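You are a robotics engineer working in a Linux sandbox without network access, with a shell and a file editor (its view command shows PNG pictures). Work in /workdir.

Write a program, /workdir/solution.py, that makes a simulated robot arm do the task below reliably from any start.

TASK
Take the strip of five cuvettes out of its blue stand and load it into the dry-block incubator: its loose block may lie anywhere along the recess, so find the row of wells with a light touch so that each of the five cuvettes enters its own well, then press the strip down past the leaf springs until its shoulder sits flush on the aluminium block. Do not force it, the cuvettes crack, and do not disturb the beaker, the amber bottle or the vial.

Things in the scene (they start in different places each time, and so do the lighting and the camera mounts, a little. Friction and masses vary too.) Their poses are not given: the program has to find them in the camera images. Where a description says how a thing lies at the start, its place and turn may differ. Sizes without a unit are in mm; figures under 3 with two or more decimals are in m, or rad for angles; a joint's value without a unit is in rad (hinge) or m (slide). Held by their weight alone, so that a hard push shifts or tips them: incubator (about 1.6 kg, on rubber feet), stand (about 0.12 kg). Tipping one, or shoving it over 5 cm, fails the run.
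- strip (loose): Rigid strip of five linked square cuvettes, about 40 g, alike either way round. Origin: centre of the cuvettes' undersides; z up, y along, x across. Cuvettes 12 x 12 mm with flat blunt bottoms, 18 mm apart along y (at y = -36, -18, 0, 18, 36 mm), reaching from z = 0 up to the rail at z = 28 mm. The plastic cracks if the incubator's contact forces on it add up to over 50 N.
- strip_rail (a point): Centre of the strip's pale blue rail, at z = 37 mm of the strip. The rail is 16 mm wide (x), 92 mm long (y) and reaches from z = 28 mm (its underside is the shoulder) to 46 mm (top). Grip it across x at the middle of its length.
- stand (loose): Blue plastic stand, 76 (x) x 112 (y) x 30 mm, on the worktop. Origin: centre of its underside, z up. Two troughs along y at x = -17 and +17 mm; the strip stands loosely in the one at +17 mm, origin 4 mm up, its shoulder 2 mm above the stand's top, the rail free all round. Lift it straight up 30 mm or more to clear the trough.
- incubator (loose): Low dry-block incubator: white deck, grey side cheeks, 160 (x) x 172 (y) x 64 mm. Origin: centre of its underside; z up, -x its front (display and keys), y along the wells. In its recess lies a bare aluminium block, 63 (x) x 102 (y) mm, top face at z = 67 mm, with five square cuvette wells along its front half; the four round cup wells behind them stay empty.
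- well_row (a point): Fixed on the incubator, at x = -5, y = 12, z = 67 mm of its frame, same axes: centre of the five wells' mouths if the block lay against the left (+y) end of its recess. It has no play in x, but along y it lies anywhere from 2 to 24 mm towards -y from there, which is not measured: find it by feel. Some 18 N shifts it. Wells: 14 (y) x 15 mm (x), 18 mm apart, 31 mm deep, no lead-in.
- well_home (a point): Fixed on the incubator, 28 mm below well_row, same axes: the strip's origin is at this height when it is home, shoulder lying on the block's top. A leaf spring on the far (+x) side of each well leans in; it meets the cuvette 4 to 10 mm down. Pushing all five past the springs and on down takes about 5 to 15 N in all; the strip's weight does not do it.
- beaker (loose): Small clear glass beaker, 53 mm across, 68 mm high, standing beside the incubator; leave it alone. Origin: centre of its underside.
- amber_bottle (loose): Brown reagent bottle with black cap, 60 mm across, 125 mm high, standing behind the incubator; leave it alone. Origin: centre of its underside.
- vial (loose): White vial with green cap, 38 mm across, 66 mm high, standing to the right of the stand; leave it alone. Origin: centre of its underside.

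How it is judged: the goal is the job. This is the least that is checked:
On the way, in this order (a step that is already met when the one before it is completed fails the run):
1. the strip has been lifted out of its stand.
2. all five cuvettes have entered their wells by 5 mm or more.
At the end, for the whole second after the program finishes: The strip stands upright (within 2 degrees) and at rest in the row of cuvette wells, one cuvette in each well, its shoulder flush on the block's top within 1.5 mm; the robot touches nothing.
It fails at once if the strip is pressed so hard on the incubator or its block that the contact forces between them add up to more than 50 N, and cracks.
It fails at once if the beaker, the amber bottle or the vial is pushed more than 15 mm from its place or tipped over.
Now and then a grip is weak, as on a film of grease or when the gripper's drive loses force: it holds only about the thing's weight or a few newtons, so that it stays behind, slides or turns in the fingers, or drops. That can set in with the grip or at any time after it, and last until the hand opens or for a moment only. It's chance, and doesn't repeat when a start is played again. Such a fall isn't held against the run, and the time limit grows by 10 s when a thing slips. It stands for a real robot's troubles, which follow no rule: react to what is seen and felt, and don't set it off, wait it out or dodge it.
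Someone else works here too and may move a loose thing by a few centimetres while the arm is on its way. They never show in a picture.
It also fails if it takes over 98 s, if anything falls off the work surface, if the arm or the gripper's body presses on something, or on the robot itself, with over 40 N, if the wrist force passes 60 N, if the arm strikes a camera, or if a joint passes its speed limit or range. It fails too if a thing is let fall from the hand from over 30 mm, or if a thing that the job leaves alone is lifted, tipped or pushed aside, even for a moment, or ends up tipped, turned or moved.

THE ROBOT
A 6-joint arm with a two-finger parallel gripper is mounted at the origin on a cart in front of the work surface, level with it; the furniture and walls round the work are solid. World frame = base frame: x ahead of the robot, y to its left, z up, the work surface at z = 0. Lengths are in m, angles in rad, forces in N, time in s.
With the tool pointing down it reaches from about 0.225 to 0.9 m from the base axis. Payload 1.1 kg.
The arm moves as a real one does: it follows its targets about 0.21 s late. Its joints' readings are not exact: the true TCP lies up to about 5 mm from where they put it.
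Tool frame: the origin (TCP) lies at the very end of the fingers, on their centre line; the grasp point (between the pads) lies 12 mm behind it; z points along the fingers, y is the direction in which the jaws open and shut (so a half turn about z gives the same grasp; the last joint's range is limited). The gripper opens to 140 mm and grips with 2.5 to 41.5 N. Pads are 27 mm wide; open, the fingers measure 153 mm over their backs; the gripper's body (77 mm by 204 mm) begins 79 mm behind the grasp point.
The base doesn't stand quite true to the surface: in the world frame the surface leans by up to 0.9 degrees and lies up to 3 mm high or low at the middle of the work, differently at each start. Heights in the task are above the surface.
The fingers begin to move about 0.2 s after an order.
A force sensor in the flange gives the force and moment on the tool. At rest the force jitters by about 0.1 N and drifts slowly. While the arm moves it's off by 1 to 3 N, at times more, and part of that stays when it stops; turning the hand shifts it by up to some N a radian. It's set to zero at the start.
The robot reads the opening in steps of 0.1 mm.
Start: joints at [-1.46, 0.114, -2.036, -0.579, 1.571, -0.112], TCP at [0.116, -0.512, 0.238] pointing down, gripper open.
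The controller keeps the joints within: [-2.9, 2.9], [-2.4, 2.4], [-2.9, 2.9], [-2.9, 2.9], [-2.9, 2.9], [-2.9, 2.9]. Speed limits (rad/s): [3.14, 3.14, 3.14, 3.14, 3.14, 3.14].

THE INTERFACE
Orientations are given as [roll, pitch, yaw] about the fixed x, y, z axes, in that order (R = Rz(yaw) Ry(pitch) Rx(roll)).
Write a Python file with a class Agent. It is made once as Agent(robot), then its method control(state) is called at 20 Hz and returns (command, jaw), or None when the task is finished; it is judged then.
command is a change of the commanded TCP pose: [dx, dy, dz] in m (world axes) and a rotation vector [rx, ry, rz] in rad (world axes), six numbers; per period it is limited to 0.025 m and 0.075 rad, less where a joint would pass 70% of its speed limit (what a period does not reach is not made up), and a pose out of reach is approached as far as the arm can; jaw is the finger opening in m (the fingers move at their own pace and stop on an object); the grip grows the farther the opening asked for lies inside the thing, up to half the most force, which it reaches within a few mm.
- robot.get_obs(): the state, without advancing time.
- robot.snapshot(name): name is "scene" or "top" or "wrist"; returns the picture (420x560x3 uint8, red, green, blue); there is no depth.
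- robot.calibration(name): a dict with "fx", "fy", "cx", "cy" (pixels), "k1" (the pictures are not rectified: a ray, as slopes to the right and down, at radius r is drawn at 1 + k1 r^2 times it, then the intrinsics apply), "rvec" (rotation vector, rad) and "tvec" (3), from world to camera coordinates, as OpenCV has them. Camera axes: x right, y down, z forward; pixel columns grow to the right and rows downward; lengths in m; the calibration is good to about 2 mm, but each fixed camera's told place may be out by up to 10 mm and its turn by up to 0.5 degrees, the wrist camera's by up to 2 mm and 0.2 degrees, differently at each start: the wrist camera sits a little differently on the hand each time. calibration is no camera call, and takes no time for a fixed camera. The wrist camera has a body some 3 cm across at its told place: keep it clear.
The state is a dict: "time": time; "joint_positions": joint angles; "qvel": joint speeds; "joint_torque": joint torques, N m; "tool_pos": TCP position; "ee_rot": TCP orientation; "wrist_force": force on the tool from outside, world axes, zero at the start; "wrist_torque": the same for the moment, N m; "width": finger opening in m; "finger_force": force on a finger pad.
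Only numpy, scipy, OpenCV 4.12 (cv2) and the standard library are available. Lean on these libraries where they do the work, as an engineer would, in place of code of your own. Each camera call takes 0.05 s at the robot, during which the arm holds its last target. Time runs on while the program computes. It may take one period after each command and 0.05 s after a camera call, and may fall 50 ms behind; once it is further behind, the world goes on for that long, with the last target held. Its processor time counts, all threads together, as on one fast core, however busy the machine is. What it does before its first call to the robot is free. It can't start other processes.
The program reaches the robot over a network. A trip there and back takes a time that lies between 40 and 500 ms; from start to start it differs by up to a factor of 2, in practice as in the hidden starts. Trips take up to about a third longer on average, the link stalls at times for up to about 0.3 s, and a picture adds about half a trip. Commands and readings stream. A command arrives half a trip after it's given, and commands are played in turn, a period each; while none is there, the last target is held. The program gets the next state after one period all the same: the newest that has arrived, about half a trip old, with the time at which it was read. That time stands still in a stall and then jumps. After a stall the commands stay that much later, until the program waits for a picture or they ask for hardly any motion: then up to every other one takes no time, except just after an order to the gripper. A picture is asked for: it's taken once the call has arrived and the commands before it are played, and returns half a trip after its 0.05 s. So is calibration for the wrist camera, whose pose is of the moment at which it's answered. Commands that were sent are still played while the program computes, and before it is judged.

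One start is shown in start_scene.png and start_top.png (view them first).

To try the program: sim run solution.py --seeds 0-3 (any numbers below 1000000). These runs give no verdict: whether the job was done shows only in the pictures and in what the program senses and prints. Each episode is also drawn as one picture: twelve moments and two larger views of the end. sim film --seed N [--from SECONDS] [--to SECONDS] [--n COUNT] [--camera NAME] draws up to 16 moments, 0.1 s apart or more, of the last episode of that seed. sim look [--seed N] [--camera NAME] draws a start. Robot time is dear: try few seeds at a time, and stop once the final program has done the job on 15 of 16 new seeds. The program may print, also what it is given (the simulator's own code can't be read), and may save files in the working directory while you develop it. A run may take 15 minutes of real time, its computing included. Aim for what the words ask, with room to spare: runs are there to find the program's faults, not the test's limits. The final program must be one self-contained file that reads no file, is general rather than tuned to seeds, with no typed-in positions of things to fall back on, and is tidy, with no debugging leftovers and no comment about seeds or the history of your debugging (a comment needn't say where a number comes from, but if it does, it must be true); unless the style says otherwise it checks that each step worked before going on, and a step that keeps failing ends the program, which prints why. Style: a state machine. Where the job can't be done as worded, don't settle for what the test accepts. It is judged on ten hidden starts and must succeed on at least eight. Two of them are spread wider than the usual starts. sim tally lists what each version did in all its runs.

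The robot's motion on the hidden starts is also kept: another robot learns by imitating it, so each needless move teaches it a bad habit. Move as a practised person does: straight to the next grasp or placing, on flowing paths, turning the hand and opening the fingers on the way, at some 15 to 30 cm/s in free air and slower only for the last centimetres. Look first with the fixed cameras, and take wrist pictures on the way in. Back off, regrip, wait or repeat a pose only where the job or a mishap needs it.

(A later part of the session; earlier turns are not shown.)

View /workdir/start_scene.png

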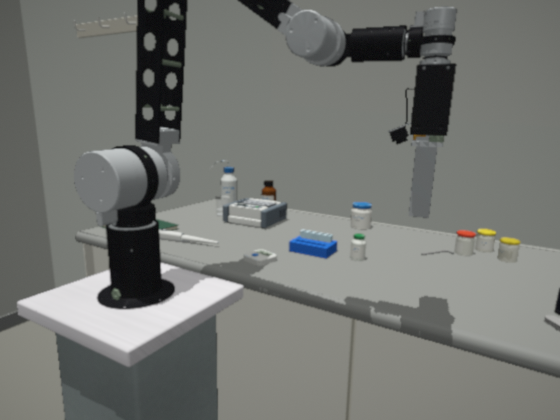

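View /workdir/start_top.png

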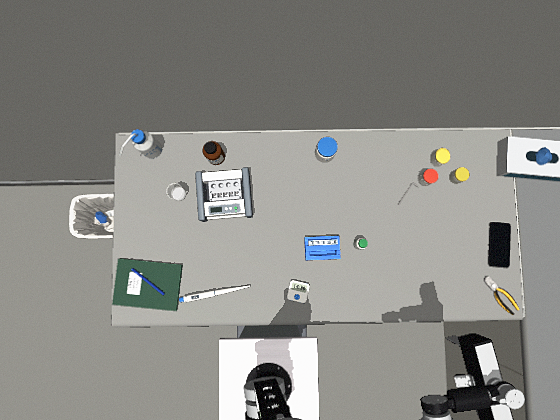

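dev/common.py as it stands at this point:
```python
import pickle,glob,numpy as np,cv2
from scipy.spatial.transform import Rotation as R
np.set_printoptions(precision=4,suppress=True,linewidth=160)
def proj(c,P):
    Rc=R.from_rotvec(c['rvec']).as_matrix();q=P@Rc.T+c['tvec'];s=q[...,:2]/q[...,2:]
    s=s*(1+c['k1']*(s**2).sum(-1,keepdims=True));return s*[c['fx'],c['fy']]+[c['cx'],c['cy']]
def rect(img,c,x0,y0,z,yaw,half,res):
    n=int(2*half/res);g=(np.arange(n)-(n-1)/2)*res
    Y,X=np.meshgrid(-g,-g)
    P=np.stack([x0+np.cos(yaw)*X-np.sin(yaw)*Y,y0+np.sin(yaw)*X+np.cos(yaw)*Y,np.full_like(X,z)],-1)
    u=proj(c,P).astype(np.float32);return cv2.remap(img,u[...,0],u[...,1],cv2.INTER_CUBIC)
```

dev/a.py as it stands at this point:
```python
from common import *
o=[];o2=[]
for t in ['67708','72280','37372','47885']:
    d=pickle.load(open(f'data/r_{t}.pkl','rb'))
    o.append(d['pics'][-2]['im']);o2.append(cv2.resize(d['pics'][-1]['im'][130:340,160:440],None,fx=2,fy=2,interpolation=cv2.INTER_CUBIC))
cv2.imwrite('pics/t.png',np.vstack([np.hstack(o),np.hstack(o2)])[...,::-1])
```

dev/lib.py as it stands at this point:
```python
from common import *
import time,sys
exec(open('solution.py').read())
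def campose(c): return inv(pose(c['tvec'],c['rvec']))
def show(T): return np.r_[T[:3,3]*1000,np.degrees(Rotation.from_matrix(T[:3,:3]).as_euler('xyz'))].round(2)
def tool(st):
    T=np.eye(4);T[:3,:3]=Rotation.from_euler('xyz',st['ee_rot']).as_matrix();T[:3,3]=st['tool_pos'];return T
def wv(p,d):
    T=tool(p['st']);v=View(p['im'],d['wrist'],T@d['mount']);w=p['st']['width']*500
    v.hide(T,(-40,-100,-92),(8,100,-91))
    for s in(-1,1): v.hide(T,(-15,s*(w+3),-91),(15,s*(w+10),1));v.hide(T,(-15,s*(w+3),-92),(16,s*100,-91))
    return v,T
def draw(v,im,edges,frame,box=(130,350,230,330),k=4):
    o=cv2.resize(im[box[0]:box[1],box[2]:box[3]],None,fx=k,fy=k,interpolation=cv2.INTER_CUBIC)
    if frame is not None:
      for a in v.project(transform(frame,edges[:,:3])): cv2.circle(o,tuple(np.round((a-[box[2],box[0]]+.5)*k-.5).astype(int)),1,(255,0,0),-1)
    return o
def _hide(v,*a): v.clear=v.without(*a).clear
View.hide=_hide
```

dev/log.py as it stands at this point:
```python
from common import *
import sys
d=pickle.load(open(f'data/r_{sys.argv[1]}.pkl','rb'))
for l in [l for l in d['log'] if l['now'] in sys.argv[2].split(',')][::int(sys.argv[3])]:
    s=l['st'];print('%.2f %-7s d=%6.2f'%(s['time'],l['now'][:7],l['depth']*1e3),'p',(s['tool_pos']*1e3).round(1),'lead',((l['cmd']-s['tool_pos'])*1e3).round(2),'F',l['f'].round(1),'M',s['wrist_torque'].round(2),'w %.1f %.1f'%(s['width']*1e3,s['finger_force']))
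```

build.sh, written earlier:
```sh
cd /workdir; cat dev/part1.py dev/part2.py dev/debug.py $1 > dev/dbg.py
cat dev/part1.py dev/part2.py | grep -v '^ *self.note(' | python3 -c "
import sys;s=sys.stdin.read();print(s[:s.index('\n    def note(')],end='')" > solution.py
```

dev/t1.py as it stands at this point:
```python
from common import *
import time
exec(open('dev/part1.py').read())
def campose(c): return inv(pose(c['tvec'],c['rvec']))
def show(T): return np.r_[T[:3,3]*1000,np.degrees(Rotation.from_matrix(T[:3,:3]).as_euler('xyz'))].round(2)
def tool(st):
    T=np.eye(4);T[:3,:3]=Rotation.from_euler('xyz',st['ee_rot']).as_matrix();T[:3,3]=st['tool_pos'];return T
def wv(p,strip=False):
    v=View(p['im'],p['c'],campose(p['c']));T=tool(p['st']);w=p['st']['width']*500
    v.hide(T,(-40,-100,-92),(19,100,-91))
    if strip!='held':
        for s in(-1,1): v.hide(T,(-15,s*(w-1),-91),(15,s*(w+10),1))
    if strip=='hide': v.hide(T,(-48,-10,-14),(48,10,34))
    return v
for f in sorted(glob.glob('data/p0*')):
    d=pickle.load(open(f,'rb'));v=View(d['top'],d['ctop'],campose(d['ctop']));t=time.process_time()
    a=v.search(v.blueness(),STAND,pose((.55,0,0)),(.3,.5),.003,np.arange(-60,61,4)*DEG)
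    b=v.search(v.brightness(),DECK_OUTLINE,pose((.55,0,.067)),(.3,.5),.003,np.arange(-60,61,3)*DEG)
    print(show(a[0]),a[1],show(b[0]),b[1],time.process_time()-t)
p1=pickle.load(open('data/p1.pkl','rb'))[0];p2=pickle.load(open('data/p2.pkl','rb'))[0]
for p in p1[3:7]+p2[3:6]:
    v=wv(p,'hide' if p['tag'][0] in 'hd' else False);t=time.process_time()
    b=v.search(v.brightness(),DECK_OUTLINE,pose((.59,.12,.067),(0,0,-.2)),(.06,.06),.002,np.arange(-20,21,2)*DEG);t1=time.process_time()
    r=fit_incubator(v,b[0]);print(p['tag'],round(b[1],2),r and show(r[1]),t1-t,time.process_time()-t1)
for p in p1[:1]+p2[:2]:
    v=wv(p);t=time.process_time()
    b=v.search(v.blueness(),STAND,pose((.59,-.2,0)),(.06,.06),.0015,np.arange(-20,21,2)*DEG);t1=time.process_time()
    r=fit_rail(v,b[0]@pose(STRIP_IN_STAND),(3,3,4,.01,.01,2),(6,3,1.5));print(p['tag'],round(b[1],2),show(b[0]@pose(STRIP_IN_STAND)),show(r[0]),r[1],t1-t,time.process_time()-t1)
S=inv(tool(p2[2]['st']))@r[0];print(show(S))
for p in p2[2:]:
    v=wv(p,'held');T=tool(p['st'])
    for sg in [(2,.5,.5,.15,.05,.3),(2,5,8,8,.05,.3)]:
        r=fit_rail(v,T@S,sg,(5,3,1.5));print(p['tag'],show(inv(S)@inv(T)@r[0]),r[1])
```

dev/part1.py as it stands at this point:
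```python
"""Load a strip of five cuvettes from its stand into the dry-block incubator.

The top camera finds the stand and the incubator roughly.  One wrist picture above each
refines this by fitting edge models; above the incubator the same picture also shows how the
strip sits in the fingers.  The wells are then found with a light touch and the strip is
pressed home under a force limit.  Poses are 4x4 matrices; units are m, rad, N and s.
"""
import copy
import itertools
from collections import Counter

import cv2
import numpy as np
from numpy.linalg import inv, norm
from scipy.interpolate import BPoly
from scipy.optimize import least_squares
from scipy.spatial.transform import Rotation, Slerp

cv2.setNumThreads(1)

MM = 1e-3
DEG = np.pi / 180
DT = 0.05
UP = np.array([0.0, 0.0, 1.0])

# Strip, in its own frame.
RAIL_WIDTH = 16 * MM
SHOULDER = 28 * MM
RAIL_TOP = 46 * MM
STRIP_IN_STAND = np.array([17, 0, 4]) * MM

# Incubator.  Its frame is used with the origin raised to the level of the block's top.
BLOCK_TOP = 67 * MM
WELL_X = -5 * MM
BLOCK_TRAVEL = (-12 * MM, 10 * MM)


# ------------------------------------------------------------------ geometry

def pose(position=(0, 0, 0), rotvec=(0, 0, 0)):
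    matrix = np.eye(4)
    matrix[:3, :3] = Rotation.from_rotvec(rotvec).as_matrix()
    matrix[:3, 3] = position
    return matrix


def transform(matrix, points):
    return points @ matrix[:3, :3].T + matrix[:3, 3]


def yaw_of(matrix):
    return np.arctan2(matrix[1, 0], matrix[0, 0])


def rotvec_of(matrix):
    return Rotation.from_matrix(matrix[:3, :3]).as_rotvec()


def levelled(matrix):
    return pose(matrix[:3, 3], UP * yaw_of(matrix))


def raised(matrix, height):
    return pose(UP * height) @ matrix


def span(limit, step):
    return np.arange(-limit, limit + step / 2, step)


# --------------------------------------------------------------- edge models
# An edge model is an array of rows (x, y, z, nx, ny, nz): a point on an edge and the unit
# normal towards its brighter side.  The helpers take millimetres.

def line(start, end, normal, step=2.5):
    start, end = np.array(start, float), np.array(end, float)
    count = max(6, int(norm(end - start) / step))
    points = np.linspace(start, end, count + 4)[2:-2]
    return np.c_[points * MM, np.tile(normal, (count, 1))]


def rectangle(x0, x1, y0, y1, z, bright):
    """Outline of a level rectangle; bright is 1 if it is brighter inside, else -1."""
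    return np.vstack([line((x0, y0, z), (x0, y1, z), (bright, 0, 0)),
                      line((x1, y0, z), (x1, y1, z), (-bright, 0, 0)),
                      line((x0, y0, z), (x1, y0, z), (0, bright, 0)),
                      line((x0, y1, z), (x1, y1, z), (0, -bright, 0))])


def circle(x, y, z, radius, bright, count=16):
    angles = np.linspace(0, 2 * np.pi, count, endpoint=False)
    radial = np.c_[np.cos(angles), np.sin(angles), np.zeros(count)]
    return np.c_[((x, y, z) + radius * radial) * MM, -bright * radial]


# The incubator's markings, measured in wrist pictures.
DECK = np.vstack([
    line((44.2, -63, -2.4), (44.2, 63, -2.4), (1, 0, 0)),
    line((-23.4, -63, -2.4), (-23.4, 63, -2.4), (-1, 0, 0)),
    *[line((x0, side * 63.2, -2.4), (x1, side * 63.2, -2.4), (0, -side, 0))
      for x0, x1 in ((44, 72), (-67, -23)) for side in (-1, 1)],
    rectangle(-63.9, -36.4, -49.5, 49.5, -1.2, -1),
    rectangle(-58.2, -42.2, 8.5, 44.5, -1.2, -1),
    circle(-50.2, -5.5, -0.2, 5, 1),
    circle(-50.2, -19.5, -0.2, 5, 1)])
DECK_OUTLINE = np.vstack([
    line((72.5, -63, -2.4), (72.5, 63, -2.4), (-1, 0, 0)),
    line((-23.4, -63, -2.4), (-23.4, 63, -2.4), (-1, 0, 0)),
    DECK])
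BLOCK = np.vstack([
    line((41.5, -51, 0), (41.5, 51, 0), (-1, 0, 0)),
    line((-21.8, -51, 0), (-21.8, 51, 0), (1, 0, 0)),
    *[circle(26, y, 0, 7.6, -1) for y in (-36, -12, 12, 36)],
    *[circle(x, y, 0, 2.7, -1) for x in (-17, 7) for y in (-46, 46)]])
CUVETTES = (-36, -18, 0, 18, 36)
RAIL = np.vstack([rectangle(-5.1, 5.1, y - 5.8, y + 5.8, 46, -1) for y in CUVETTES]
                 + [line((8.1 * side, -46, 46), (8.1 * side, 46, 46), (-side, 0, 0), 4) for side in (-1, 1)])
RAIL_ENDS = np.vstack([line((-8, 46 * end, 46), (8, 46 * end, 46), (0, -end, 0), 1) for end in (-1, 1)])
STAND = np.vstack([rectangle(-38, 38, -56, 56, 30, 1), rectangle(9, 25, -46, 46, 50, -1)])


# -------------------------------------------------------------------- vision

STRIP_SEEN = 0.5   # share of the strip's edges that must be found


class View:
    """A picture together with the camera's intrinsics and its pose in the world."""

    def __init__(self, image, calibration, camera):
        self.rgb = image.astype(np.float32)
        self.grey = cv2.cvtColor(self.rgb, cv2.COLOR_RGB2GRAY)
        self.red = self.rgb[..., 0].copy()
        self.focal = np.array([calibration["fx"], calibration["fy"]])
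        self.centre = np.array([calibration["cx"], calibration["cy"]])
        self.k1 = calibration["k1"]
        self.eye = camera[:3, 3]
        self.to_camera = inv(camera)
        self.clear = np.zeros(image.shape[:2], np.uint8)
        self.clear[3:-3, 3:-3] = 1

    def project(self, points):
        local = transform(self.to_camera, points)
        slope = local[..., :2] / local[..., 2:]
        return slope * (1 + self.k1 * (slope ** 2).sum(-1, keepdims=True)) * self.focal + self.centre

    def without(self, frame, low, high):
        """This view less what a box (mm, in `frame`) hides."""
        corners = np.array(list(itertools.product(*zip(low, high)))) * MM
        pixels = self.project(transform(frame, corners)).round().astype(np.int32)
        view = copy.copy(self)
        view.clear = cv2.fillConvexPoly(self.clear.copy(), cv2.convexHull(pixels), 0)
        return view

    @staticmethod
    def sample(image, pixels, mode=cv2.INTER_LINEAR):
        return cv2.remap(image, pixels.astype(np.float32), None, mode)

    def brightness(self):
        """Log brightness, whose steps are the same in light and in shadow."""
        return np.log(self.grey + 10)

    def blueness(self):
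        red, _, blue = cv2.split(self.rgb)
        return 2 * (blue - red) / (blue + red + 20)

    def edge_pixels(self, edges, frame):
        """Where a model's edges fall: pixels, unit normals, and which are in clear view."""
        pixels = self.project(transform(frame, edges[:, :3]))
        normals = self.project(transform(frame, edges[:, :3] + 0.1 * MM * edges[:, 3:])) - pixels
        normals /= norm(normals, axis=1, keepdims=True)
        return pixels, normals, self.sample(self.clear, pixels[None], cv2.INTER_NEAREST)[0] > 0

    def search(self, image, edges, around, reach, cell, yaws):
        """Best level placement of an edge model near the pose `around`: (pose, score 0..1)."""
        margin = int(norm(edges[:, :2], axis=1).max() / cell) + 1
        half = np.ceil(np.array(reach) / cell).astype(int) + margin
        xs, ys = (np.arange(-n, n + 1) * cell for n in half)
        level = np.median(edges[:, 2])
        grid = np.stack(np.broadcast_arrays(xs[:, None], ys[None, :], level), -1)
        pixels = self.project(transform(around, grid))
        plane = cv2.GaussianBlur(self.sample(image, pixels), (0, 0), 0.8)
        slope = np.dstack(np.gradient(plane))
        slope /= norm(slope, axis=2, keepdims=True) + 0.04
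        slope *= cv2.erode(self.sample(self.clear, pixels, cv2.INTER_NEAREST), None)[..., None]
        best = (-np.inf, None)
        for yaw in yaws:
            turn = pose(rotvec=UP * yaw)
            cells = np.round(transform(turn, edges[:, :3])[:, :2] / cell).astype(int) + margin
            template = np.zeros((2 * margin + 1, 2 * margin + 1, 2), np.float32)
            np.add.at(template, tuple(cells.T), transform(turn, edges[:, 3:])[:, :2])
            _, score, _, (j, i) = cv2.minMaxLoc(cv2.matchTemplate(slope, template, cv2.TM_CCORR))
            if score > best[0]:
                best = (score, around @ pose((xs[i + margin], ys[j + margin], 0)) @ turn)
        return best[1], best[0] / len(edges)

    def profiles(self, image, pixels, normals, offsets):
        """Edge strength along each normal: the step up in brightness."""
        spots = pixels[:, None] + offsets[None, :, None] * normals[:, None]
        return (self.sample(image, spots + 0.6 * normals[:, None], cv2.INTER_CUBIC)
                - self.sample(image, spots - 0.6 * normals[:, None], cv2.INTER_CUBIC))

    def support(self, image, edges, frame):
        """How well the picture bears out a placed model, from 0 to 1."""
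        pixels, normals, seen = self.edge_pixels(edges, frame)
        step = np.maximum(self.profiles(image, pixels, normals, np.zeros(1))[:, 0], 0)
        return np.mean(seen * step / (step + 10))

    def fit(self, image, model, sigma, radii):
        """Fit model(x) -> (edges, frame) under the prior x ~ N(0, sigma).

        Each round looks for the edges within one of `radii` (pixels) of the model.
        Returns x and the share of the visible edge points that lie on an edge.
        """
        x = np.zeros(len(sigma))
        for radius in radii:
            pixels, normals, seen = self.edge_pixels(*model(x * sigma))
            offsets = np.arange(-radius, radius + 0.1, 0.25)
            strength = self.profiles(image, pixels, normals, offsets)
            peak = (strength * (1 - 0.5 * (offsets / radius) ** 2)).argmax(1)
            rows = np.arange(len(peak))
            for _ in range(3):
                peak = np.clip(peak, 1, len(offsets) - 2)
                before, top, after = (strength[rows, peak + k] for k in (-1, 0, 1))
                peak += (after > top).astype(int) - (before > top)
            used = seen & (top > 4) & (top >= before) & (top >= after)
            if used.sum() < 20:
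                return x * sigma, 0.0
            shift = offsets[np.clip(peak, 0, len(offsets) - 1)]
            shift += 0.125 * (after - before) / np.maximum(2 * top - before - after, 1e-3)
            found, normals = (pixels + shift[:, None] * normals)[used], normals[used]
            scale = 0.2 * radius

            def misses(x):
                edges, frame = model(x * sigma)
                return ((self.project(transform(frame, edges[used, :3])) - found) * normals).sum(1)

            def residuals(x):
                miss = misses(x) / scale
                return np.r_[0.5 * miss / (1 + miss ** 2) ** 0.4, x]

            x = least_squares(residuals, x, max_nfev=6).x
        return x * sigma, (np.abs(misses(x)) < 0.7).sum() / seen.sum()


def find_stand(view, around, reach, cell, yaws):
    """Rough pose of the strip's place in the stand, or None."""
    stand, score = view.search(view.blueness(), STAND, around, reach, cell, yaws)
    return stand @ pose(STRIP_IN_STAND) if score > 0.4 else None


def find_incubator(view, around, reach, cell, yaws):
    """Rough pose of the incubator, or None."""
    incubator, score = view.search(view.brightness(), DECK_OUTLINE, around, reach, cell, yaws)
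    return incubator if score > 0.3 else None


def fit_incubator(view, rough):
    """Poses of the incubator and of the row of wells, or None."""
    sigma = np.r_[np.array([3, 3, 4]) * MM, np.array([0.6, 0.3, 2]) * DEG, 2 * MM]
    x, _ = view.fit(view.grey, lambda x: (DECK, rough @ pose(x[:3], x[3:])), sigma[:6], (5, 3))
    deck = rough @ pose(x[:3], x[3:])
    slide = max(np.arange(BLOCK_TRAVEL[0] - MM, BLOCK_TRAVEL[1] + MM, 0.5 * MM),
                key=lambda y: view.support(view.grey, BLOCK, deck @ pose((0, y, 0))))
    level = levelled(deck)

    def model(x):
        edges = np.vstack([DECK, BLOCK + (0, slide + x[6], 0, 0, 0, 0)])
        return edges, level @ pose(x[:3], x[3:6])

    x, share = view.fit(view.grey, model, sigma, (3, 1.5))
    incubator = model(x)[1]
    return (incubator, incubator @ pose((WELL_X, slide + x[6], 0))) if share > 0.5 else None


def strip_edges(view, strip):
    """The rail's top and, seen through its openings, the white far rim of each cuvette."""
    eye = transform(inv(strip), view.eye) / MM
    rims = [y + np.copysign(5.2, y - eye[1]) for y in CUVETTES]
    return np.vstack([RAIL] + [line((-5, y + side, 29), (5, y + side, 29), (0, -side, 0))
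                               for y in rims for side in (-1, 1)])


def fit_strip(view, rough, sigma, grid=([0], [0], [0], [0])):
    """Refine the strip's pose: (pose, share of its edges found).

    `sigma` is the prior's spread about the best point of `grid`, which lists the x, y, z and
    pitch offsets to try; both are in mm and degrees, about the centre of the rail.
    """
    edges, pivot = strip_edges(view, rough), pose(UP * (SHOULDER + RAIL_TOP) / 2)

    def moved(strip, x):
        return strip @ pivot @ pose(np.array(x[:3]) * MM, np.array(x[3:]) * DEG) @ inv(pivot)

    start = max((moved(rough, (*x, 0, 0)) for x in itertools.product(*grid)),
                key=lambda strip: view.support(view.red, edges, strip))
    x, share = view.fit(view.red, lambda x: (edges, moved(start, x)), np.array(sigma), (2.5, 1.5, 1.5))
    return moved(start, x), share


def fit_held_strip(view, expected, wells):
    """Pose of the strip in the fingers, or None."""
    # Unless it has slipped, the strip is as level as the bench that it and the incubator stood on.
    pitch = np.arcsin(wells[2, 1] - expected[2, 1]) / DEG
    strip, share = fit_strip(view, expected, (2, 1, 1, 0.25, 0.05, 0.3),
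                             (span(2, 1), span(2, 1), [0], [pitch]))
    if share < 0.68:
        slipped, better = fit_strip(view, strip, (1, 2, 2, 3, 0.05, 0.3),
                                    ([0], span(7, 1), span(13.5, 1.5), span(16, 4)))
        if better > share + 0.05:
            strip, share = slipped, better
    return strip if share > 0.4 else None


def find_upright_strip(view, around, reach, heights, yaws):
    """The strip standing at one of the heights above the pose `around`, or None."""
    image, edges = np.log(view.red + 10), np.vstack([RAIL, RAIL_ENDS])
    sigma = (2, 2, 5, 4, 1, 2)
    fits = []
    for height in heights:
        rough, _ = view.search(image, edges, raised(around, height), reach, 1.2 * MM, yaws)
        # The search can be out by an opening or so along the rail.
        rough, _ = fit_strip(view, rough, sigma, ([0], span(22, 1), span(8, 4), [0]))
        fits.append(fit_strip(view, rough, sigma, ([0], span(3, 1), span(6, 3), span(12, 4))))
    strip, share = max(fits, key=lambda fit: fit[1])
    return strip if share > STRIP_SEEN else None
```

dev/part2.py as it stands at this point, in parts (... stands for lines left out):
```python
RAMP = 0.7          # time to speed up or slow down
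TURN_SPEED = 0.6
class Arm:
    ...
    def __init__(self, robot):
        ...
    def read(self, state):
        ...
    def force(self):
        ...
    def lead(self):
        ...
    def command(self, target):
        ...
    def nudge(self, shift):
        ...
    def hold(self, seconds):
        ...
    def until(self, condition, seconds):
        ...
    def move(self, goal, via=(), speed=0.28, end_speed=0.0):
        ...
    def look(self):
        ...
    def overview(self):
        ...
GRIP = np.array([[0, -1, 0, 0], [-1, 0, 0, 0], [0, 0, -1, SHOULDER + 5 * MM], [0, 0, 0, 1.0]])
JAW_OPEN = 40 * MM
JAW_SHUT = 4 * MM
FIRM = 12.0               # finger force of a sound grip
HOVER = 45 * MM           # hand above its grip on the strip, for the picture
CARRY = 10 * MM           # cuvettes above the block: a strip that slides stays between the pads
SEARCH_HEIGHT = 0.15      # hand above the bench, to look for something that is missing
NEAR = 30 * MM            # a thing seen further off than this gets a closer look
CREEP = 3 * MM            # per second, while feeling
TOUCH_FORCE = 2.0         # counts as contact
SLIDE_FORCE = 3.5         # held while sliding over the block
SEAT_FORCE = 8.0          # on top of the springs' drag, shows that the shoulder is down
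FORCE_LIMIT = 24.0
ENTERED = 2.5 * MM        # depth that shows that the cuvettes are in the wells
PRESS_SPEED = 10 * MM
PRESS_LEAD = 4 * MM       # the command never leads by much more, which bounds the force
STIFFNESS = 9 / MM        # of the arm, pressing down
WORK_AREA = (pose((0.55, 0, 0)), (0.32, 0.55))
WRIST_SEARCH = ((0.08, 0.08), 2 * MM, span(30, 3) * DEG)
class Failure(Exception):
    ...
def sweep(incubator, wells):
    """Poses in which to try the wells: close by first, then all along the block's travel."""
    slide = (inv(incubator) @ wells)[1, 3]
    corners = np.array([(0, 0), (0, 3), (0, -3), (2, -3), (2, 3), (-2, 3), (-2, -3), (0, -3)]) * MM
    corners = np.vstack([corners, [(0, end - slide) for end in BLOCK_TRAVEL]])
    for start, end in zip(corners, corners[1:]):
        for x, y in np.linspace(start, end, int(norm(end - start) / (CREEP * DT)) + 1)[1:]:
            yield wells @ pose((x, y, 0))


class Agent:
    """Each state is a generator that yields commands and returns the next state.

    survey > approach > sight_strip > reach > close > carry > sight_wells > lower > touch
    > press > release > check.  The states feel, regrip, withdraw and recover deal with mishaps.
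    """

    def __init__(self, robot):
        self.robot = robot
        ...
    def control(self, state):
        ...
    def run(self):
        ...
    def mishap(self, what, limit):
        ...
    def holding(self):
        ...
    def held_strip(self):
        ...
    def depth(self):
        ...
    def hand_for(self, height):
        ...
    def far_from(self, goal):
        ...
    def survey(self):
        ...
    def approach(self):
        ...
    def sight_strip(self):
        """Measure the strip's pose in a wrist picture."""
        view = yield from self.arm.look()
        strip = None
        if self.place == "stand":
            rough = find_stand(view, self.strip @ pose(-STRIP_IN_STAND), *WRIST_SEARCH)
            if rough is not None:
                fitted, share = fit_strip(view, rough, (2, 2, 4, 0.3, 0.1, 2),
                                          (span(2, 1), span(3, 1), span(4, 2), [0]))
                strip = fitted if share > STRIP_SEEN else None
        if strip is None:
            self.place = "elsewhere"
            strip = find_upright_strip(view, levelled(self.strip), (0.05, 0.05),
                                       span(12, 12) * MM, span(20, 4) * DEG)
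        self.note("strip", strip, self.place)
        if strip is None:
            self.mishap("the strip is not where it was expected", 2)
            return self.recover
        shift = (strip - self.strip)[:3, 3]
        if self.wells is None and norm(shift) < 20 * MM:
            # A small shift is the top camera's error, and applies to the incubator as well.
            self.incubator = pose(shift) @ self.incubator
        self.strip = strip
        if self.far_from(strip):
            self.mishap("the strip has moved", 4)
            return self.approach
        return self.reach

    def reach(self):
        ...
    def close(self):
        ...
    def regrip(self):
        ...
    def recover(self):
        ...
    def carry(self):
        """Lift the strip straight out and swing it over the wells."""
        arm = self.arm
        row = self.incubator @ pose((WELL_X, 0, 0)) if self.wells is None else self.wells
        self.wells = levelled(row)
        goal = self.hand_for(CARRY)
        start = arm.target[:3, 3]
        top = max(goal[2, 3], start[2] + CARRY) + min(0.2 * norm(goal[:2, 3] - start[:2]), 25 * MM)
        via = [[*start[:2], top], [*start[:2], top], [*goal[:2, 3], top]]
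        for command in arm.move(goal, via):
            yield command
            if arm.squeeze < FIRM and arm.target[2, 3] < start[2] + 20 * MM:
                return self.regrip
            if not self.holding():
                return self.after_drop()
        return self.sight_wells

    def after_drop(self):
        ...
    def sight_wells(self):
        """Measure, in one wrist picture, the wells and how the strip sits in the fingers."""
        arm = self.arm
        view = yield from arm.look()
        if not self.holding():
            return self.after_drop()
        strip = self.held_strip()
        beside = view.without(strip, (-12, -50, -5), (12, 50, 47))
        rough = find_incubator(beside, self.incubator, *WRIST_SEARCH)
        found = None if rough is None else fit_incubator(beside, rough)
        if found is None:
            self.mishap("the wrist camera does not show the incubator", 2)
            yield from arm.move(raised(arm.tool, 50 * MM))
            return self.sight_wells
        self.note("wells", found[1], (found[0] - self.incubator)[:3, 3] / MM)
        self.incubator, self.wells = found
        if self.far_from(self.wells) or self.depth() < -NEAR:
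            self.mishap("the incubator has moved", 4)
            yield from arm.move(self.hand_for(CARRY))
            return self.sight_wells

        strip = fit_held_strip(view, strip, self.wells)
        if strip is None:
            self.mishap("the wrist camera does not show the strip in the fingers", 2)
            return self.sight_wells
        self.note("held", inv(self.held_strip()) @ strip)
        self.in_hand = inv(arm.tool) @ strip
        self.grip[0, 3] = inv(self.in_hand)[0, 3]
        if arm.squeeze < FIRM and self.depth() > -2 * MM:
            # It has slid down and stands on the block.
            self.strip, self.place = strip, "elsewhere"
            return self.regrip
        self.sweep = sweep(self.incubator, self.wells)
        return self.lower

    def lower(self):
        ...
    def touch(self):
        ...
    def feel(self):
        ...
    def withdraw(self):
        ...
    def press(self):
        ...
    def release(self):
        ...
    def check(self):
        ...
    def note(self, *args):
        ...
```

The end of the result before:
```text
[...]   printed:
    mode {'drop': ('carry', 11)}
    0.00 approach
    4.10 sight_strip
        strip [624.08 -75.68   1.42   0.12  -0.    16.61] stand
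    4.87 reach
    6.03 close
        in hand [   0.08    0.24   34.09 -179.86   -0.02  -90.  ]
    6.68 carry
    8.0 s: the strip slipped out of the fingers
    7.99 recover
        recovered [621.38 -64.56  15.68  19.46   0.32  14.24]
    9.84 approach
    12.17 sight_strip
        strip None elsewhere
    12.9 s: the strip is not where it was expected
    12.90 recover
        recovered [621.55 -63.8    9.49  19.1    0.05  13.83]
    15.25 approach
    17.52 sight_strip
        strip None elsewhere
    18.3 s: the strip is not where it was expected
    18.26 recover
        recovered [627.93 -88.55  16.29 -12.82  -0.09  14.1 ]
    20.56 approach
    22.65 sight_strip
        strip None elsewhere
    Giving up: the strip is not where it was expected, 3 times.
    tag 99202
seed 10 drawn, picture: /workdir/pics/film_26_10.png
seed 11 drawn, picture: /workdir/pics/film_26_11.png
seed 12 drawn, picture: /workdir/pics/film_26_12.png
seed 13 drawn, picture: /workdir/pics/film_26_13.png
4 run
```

```bash
cd /workdir; cat > dev/a.py <<'E'
from common import *
rows=[]
for t,ix in [('31045',[3,4,5]),('69612',[3,4,5]),('99202',[2,3,5])]:
    d=pickle.load(open(f'data/r_{t}.pkl','rb'))
    rows.append(np.hstack([d['pics'][i]['im'][:360] for i in ix]))
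cv2.imwrite('pics/t.png',np.vstack(rows)[...,::-1])
E
python3 dev/a.py; cat > dev/t7.py <<'E'
from lib import *
d=pickle.load(open('data/r_31045.pkl','rb'))
for p in d['pics'][3:]:
    v,T=wv(p,d);S=T@p['in_hand'];v.hide(S,(-12,-50,-5),(12,50,47))
    r,sc=v.search(v.brightness(),DECK_OUTLINE,p['inc'],*WRIST_SEARCH);print(show(p['inc']),show(r),sc);f=fit_incubator(v,r);print(f and show(f[1]))
E
python3 dev/t7.py; python3 dev/log.py 69612 touch,press,release 3
```

View /workdir/pics/t.png

```text
[578.49  54.74  67.62   0.     0.   -22.  ] [576.67  66.26  67.62   0.     0.   -13.  ] 0.21949477507689288
None
[578.49  54.74  67.62   0.     0.   -22.  ] [608.59  59.84  67.62   0.     0.   -13.  ] 0.2081494554180965
[603.41  55.45  64.31   0.19  -0.01 -12.15]
[578.49  54.74  67.62   0.     0.   -22.  ] [612.37  79.88  67.62   0.     0.   -13.  ] 0.22219691766756716
[608.17  78.94  63.78   0.28  -0.03 -12.13]
9.93 touch   d=-11.81 p [604.5 232.1 111.7] lead [-3.47 -4.17 -9.44] F [0.  0.4 0.9] M [-0.05 -0.04  0.02] w 16.3 0.0
10.08 touch   d= -7.94 p [601.8 230.4 107.8] lead [-0.73 -2.48 -6.03] F [ 0.1  0.1 -0.3] M [-0.05 -0.01  0.02] w 16.3 0.0
10.21 touch   d= -4.99 p [600.9 229.3 104.9] lead [ 0.13 -1.36 -3.54] F [0.1 0.1 0. ] M [-0.05 -0.02  0.03] w 16.3 0.0
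10.38 touch   d= -3.45 p [600.9 228.6 103.3] lead [ 0.2  -0.77 -2.45] F [ 0.  -0.   0.5] M [-0.03  0.    0.03] w 16.3 0.0
10.53 touch   d= -2.93 p [600.9 228.4 102.8] lead [ 0.19 -0.66 -2.38] F [-0.1 -0.1  0.1] M [-0.04 -0.02  0.02] w 16.3 0.0
10.68 touch   d= -2.40 p [600.9 228.4 102.3] lead [ 0.24 -0.63 -2.29] F [0.1 0.1 0.2] M [-0.04 -0.03  0.02] w 16.3 0.0
10.83 touch   d= -1.85 p [600.8 228.3 101.7] lead [ 0.3  -0.6  -2.19] F [ 0.1 -0.2  0.4] M [-0.05 -0.02  0.02] w 16.3 0.0
10.97 touch   d= -1.41 p [600.8 228.2 101.3] lead [ 0.32 -0.57 -2.21] F [-0.3 -0.4  0.5] M [-0.02 -0.06  0.  ] w 16.3 0.0
11.12 touch   d= -0.95 p [600.9 228.1 100.8] lead [ 0.33 -0.54 -2.19] F [-0.4 -0.6  0.1] M [-0.04 -0.05  0.  ] w 16.3 0.0
11.27 touch   d= -0.52 p [600.9 228.1 100.4] lead [ 0.33 -0.53 -2.22] F [-0.5 -0.5 -0.1] M [-0.01 -0.03 -0.01] w 16.3 0.0
11.43 touch   d= -0.04 p [600.9 228.1  99.9] lead [ 0.32 -0.5  -2.19] F [-0.5 -0.6  0.3] M [-0.02 -0.04  0.  ] w 16.3 0.0
11.56 touch   d=  0.35 p [600.9 228.   99.5] lead [ 0.31 -0.5  -2.25] F [-0.4 -0.5  0.7] M [-0.05 -0.06  0.03] w 16.3 0.0
11.72 touch   d=  0.87 p [600.9 228.   99. ] lead [ 0.32 -0.48 -2.18] F [-0.7  0.1  0.6] M [-0.06 -0.05  0.01] w 16.3 0.0
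11.88 touch   d=  1.31 p [601.  228.   98.6] lead [ 0.31 -0.47 -2.19] F [-0.2  0.1  0.6] M [-0.04 -0.06  0.  ] w 16.3 0.0
12.03 touch   d=  1.79 p [601.  228.   98.1] lead [ 0.3  -0.46 -2.16] F [-0.2 -0.   0.6] M [-0.06 -0.04 -0.  ] w 16.3 0.0
12.17 touch   d=  2.19 p [601.  227.9  97.7] lead [ 0.29 -0.45 -2.2 ] F [0.1 0.  0.5] M [-0.04 -0.03  0.02] w 16.3 0.0
12.32 press   d=  2.66 p [601.  227.9  97.2] lead [ 0.28 -0.44 -2.88] F [ 0.1 -0.2  0.2] M [-0.04 -0.02  0.01] w 16.3 0.0
12.48 press   d=  3.13 p [601.  227.9  96.8] lead [ 0.27 -0.44 -3.91] F [-0.3 -0.   0.2] M [-0.04 -0.02  0.02] w 16.3 0.0
12.63 press   d=  3.62 p [601.1 227.9  96.3] lead [ 0.23 -0.45 -4.  ] F [-0.4  0.1  0. ] M [-0.04 -0.04  0.03] w 16.3 0.0
12.78 press   d=  4.61 p [601.1 227.9  95.3] lead [ 0.22 -0.43 -4.  ] F [-0.5  0.3  0.3] M [-0.06 -0.04  0.02] w 16.3 0.0
12.88 press   d=  5.56 p [601.  227.9  94.3] lead [ 0.27 -0.42 -4.  ] F [-0.3  0.5  0.3] M [-0.06 -0.04  0.03] w 16.3 0.0
13.07 release d=  6.75 p [601.  227.9  93.1] lead [ 0.26 -0.42  0.48] F [-0.4  0.4  0.1] M [-0.04 -0.03  0.02] w 16.3 0.0
13.23 release d=  7.42 p [601.1 227.9  92.5] lead [ 0.22 -0.42  1.18] F [-0.6  0.3  0.3] M [-0.06 -0.04  0.02] w 16.3 0.0
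13.38 release d=  8.12 p [601.  227.9  91.8] lead [ 0.28 -0.36  4.47] F [-0.9  0.3  0. ] M [-0.08 -0.04  0.02] w 16.3 0.0
13.53 release d=  7.63 p [600.7 227.8  92.3] lead [ 0.49 -0.11 14.41] F [-0.6  0.2  0.2] M [-0.06 -0.05  0.02] w 20.9 0.0
13.68 release d=  6.57 p [600.5 227.7  93.3] lead [ 0.61  0.12 23.79] F [-0.6 -0.   0. ] M [-0.04 -0.03  0.01] w 38.9 0.0
13.82 release d=  5.10 p [600.4 227.7  94.8] lead [ 0.65  0.17 24.91] F [-0.4 -0.1  0.2] M [-0.04 -0.04 -0.01] w 39.9 0.0
```

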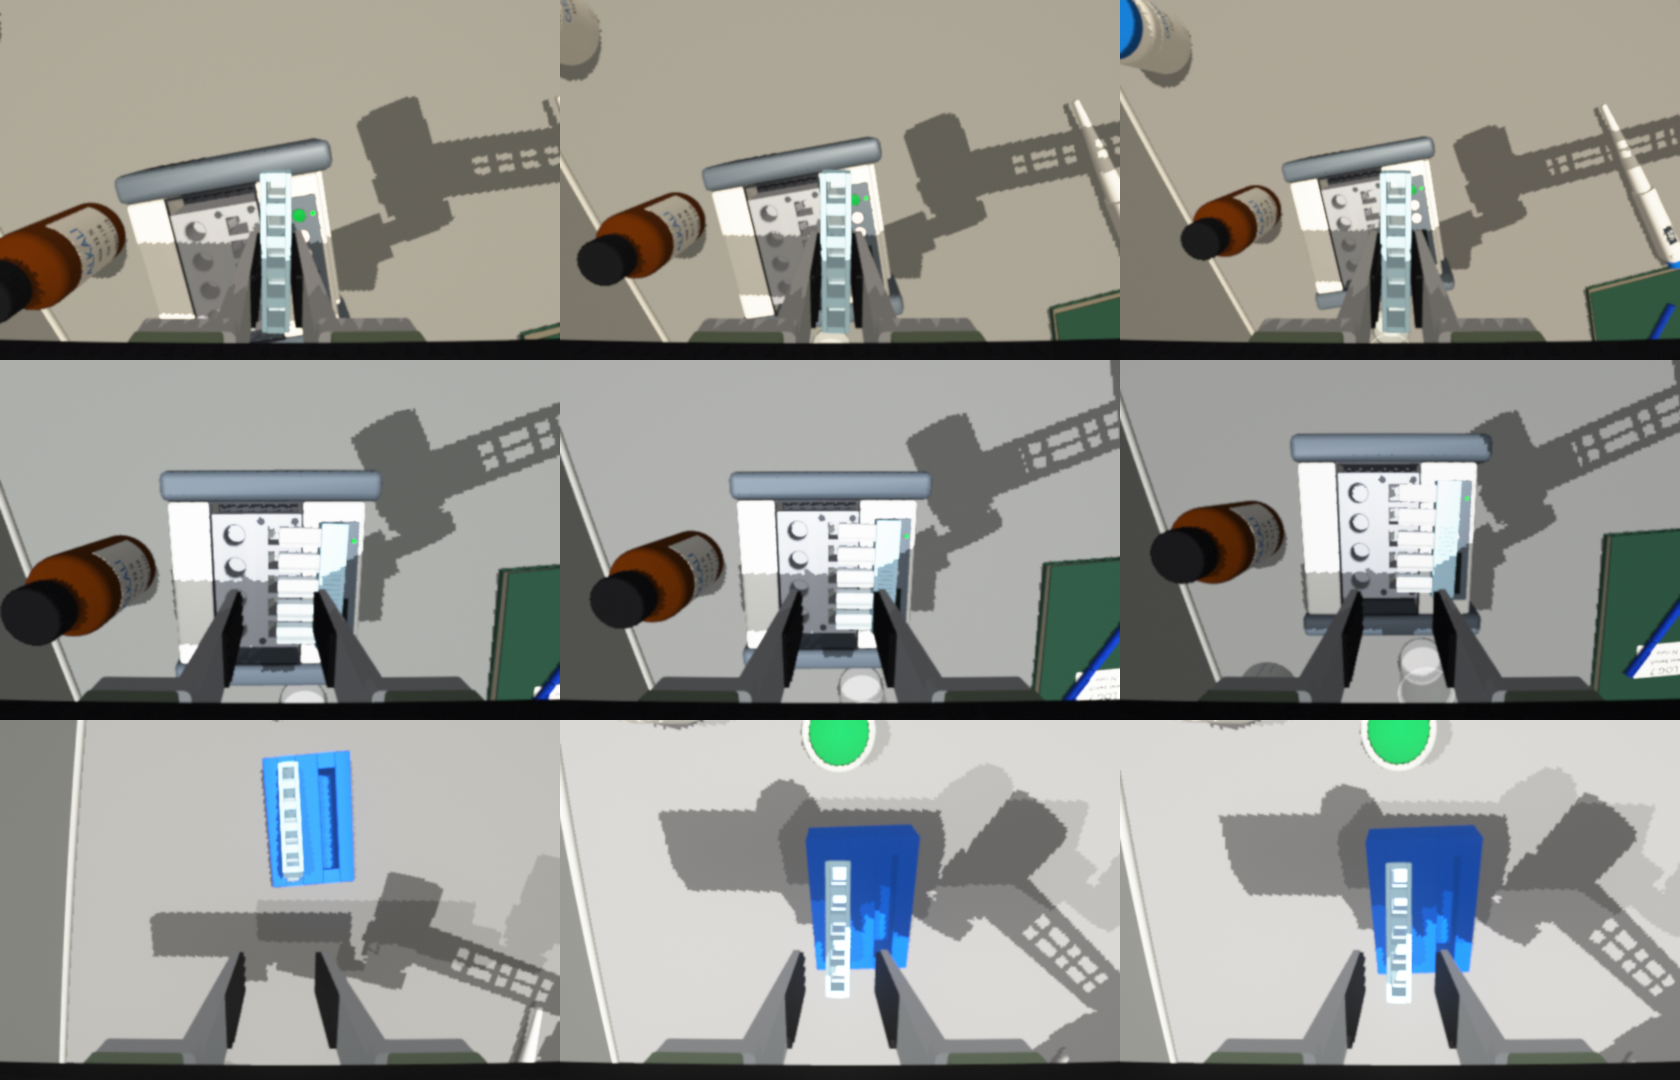

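```bash
cd /workdir; python3 - <<'E'
s=open('dev/part1.py').read()
def rep(a,b):
    global s
    assert s.count(a)==1,a
    s=s.replace(a,b)
a=s.index("DECK_OUTLINE =");b=s.index("BLOCK = np")
s=s[:a]+'''# For the rough search, long edges that show even when the hand hides the panel.
INCUBATOR = np.vstack([
    DECK,
    rectangle(44.2, 72.5, -63.2, 63.2, -2.4, 1),
    line((41.5, -45, 0), (41.5, 45, 0), (-1, 0, 0)),
    *[line((x0, side * y, z), (x1, side * y, z), (0, side * bright, 0), 1.5)
      for x0, x1, y, z, bright in ((44, 72, 63.2, -2.4, -1), (-67, -23, 63.2, -2.4, -1), (-20, 40, 64, -4, 1))
      for side in (-1, 1)]])
'''+s[b:]
rep("DECK_OUTLINE","INCUBATOR")
rep("span(6, 3), span(12, 4))","span(8, 2), span(20, 4))")
rep("if share > 0.5 else None\n\n\ndef strip_edges","if share > 0.5 else None\n\n\ndef strip_edges")
open('dev/part1.py','w').write(s)
s=open('dev/part2.py').read()
rep("find_upright_strip(view, levelled(self.strip), (0.05, 0.05),\n                                       span","find_upright_strip(view, self.strip, (0.05, 0.05), span")
rep("yield from arm.move(raised(arm.tool, 50 * MM))","yield from arm.move(pose((0, 40 * MM, 50 * MM)) @ arm.tool)")
open('dev/part2.py','w').write(s)
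E
sh dev/build.sh; cat > dev/t7.py <<'E'
from lib import *
import lib
_f=View.fit
def f(s,*a):
    r=_f(s,*a);lib.last=r[1];return r
View.fit=f
for fn in sorted(glob.glob('data/r_*')):
  d=pickle.load(open(fn,'rb'))
  for p in d['pics']:
    if p['name']=='top' and p['state']=='':
        v=View(p['im'],p['c'],campose(p['c']));r,sc=v.search(v.brightness(),INCUBATOR,raised(WORK_AREA[0],BLOCK_TOP),WORK_AREA[1],.004,span(60,5)*DEG)
        print(fn,'top',show(r)[[0,1,5]],round(sc,2),round(v.search(v.blueness(),STAND,*WORK_AREA,.004,span(60,5)*DEG)[1],2))
    if p['state']!='sight_wells':continue
    v,T=wv(p,d);S=T@p['in_hand'];v.hide(S,(-12,-50,-5),(12,50,47))
    r,sc=v.search(v.brightness(),INCUBATOR,p['inc'],*WRIST_SEARCH);g=fit_incubator(v,r);print('    ',show(r)[[0,1,5]],round(sc,2),g and show(g[1]),round(lib.last,2))
d=pickle.load(open('data/r_99202.pkl','rb'))
for p in d['pics'][2:]:
    v,T=wv(p,d)
    if p['state']=='recover': r=find_upright_strip(v,raised(levelled(p['strip']),-p['strip'][2,3])@pose((0,-.02,0)),(.1,.13),np.linspace(0,BLOCK_TOP,5),span(60,4)*DEG)
    else: r=find_upright_strip(v,p['strip'],(.05,.05),span(12,12)*MM,span(20,4)*DEG)
    print(p['state'],r is not None and show(r))
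E
python3 dev/t7.py
```

```text
data/r_20363.pkl top [586. 188. -15.] 0.64 0.87
     [590.76 182.58 -15.  ] 0.54 [586.66 184.69  64.81   0.16   0.28 -14.35] 0.92
data/r_31045.pkl top [614.  84. -10.] 0.68 0.84
     [611.62  78.02 -13.  ] 0.27 [608.44  79.39  64.19  -0.2    0.09 -12.17] 0.88
     [611.62  78.02 -13.  ] 0.3 [608.45  79.    64.22  -0.03  -0.03 -12.1 ] 0.94
     [611.62  78.02 -13.  ] 0.34 [608.15  78.91  63.86   0.31  -0.04 -12.13] 0.86
data/r_37372.pkl top [518. 224.  10.] 0.58 0.85
data/r_39234.pkl top [498. 124.  15.] 0.7 0.88
     [503.04 112.93  15.  ] 0.57 [499.2  106.65  64.69   0.28   0.28  15.48] 0.91
data/r_44325.pkl top [586. 236. -15.] 0.67 0.87
     [598.78 236.71 -16.  ] 0.51 [593.17 230.42  60.25   0.17  -0.18 -16.05] 0.8
data/r_47885.pkl top [606. 232.  10.] 0.6 0.8
data/r_67708.pkl top [578.  88.  -5.] 0.52 0.85
data/r_69612.pkl top [610. 240. -10.] 0.65 0.83
     [605.84 230.11 -10.  ] 0.59 [601.51 227.5   65.71  -0.25  -0.07 -11.1 ] 0.91
data/r_72035.pkl top [594.  40. -15.] 0.7 0.88
     [582.79  32.79 -15.  ] 0.65 [578.74  36.96  64.2    0.78   0.1  -14.11] 0.98
data/r_72280.pkl top [566. 128. -10.] 0.69 0.87
data/r_91319.pkl top [626.  56. -10.] 0.49 0.88
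     [622.99  54.44  -7.  ] 0.58 [617.76  46.36  63.7    0.52   0.28  -7.38] 0.93
data/r_93915.pkl top [590.   4.   5.] 0.53 0.86
data/r_99202.pkl top [614. 300. -10.] 0.64 0.85
recover [621.36 -64.57  15.47  19.46   0.34  14.25]
sight_strip [621.36 -63.88  14.8   18.85   0.39  14.23]
recover [627.71 -88.15   3.93 -13.45  -0.11  13.37]
sight_strip [621.49 -63.56  14.9   19.32   0.18  13.86]
recover [621.41 -63.7   15.14  19.39   0.01  14.09]
sight_strip [627.82 -87.7    1.23 -12.89  -0.43  13.23]
```

```bash
cd /workdir; python3 - <<'E'
s=open('dev/part1.py').read()
def rep(a,b):
    global s
    assert s.count(a)==1,a
    s=s.replace(a,b)
rep("score > 0.3","score > 0.2")
rep("if share > 0.5 else None\n\n\ndef strip_edges","if share > 0.65 else None\n\n\ndef strip_edges")
a=s.index("def find_upright_strip")
s=s[:a]+'''def find_upright_strip(view, around, reach, heights, yaws):
    """The strip standing or leaning at one of the heights above the pose `around`, or None."""
    image, edges = np.log(view.red + 10), np.vstack([RAIL, RAIL_ENDS])
    sigma = (2, 2, 5, 4, 1, 2)

    def best(candidates):
        # The openings repeat, so each candidate is slid along the rail before it is refined.
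        slid = (fit_strip(view, rough, sigma, ([0], span(22, 1), span(8, 4), [pitch]))[0]
                for rough, pitch in candidates)
        return max((fit_strip(view, rough, sigma, ([0], span(2, 1), span(6, 3), span(8, 4))) for rough in slid),
                   key=lambda fit: fit[1])

    strip, _ = best((view.search(image, edges, raised(around, height), reach, 1.2 * MM, yaws)[0], 0)
                    for height in heights)
    lean = np.arcsin(strip[2, 1]) / DEG
    strip, share = best((strip, pitch) for pitch in (0, -lean, -16 - lean, 16 - lean))
    return strip if share > STRIP_SEEN else None
'''
open('dev/part1.py','w').write(s)
E
sh dev/build.sh; python3 dev/t7.py | tail -6; python3 dev/t4.py | grep lost
```

```text
recover [621.34 -64.29  16.64  19.76   0.35  14.21]
sight_strip [621.31 -63.9   14.8   18.84   0.45  14.25]
recover [621.41 -63.51  15.76  19.88   0.08  13.91]
sight_strip [621.39 -63.6   14.91  19.3    0.31  13.92]
recover [621.33 -63.64  15.72  19.57   0.07  14.12]
sight_strip [625.78 -80.16   8.76  19.47  -0.49  13.85]
  lost [ 598.42 -190.23    1.08    1.35   -0.04    9.34] 1.08
  lost None 1.09
  lost None 1.09
  lost None 1.1
  lost [647.1  -56.65  26.69  -0.43   0.06 -10.36] 1.14
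```

```bash
cd /workdir; python3 - <<'E'
s=open('dev/part1.py').read()
a=s.index("    sigma = (2, 2, 5, 4, 1, 2)")
s=s[:a]+'''    sigma = (2, 2, 5, 4, 1, 2)

    def slid(rough, pitch):
        return fit_strip(view, rough, sigma, ([0], span(22, 1), span(8, 4), [pitch]))[0]

    def best(roughs):
        fits = [fit_strip(view, rough, sigma, ([0], span(2, 1), span(6, 3), span(8, 4))) for rough in roughs]
        return max(fits, key=lambda fit: fit[1])

    # Settle the height, then the lean, then which of the repeating openings is which.
    strip, _ = best(slid(view.search(image, edges, raised(around, height), reach, 1.2 * MM, yaws)[0], 0)
                    for height in heights)
    lean = np.arcsin(strip[2, 1]) / DEG
    strip, _ = best([strip] + [slid(strip, pitch - lean) for pitch in (-16, 0, 16)])
    strip, share = best(strip @ pose((0, shift * MM, 0)) for shift in CUVETTES[1:-1])
    return strip if share > STRIP_SEEN else None
'''
open('dev/part1.py','w').write(s)
E
sh dev/build.sh dev/inject.py; python3 dev/t7.py | tail -6; python3 dev/t4.py | grep lost
echo "MODES={'31045':dict(move=((0,0,0),(-30,-35,-12))),'69612':dict(drop=('carry',42)),'99202':dict(drop=('carry',11))}" >> dev/dbg.py; sim run dev/dbg.py --seeds 10,12,13
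```

```text
recover [621.29 -64.25  16.81  19.81   0.4   14.23]
sight_strip [621.31 -63.9   14.8   18.84   0.45  14.25]
recover [621.41 -63.51  15.78  19.88   0.08  13.91]
sight_strip [621.39 -63.6   14.91  19.3    0.31  13.92]
recover [621.28 -63.65  15.79  19.59   0.13  14.15]
sight_strip [621.6  -63.72  14.86  19.47  -0.43  13.91]
  lost [ 598.36 -189.84    0.25    1.66   -0.06    9.32] 1.16
  lost None 1.12
  lost None 1.1
  lost None 1.1
  lost [647.13 -56.66  26.67  -0.46   0.02 -10.36] 1.15
seed 10: ran (23.66 s, 0.64 s of it while the program computed)
  peaks (forces smoothed over 0.04 s; joint_speed as a share of its limit): {'wrist_N': 15.94, 'joint_speed': 0.29}
  printed:
    mode {'move': ((0, 0, 0), (-30, -35, -12))}
    0.00 approach
    3.52 sight_strip
        strip [ 476.98 -230.49    1.05    0.26    0.     -2.89] stand
    4.36 reach
    5.53 close
        in hand [   0.11    0.08   34.02 -179.87   -0.01  -90.  ]
    6.23 carry
    8.23 sight_wells
        wells [608.64  79.8   63.87  -0.33   0.11 -12.27] [36.97 28.37 -0.19]
    9.1 s: the incubator has moved
        wells [608.33  78.7   64.9    0.17   0.38 -11.99] [-0.04  0.17  1.  ]
        held [ 1.86  0.38  0.24  0.55  0.   -0.07]
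    10.92 lower
    11.53 touch
    14.13 press
        home 0.0282 2.4359 True
    20.03 release
    21.26 check
        check [ -1.63   0.16 -29.33   0.33  -0.04  -0.01] 0.7478 True
    The strip is home: felt to seat, and seen 29.3 mm deep.
    tag 31045
seed 12: ran (13.4 s, 1.69 s of it while the program computed)
  peaks (forces smoothed over 0.04 s; joint_speed as a share of its limit): {'wrist_N': 2.4, 'joint_speed': 0.28}
  printed:
    mode {'drop': ('carry', 42)}
    0.00 approach
    3.62 sight_strip
        strip [ 570.55 -208.21    4.99    0.12   -0.     16.  ] stand
    4.32 reach
    5.44 close
        in hand [   0.09    0.25   34.09 -179.86   -0.01  -90.  ]
    6.03 carry
    8.53 sight_wells
    9.2 s: the strip slipped out of the fingers
    9.22 recover
        recovered None
    Giving up: the strip is not to be seen standing upright, so its rail cannot be gripped.
    tag 69612
seed 13: ran (30.56 s, 2.33 s of it while the program computed)
  peaks (forces smoothed over 0.04 s; joint_speed as a share of its limit): {'wrist_N': 14.06, 'joint_speed': 0.32}
  printed:
    mode {'drop': ('carry', 11)}
    0.00 approach
    4.11 sight_strip
        strip [624.09 -75.7    1.54   0.1   -0.    16.62] stand
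    4.88 reach
    6.04 close
        in hand [   0.07    0.26   34.1  -179.86   -0.02  -90.  ]
    6.69 carry
    8.0 s: the strip slipped out of the fingers
    7.99 recover
        recovered [620.71 -63.33  16.84  20.09   0.69  14.43]
    9.85 approach
    12.38 sight_strip
        strip [620.61 -62.73  14.9   19.71   0.82  14.34] elsewhere
    13.13 reach
    14.73 close
        in hand [  -0.09    0.02   34.12 -179.86   -0.    -89.99]
    15.38 carry
    17.64 sight_wells
        wells [597.09 285.28  66.06   0.2    0.48  -8.31] [-0.24  2.16  1.51]
        held [-0.79  0.67  0.89  0.48  0.   -0.13]
    18.37 lower
    19.07 touch
    21.46 press
        home 0.0284 1.8269 True
    27.07 release
    28.30 check
        check [ -1.48   0.25 -28.92   0.4   -0.01   0.02] 0.7566 True
    The strip is home: felt to seat, and seen 28.9 mm deep.
    tag 99202
seed 10 drawn, picture: /workdir/pics/film_29_10.png
seed 12 drawn, picture: /workdir/pics/film_29_12.png
seed 13 drawn, picture: /workdir/pics/film_29_13.png
3 run
```

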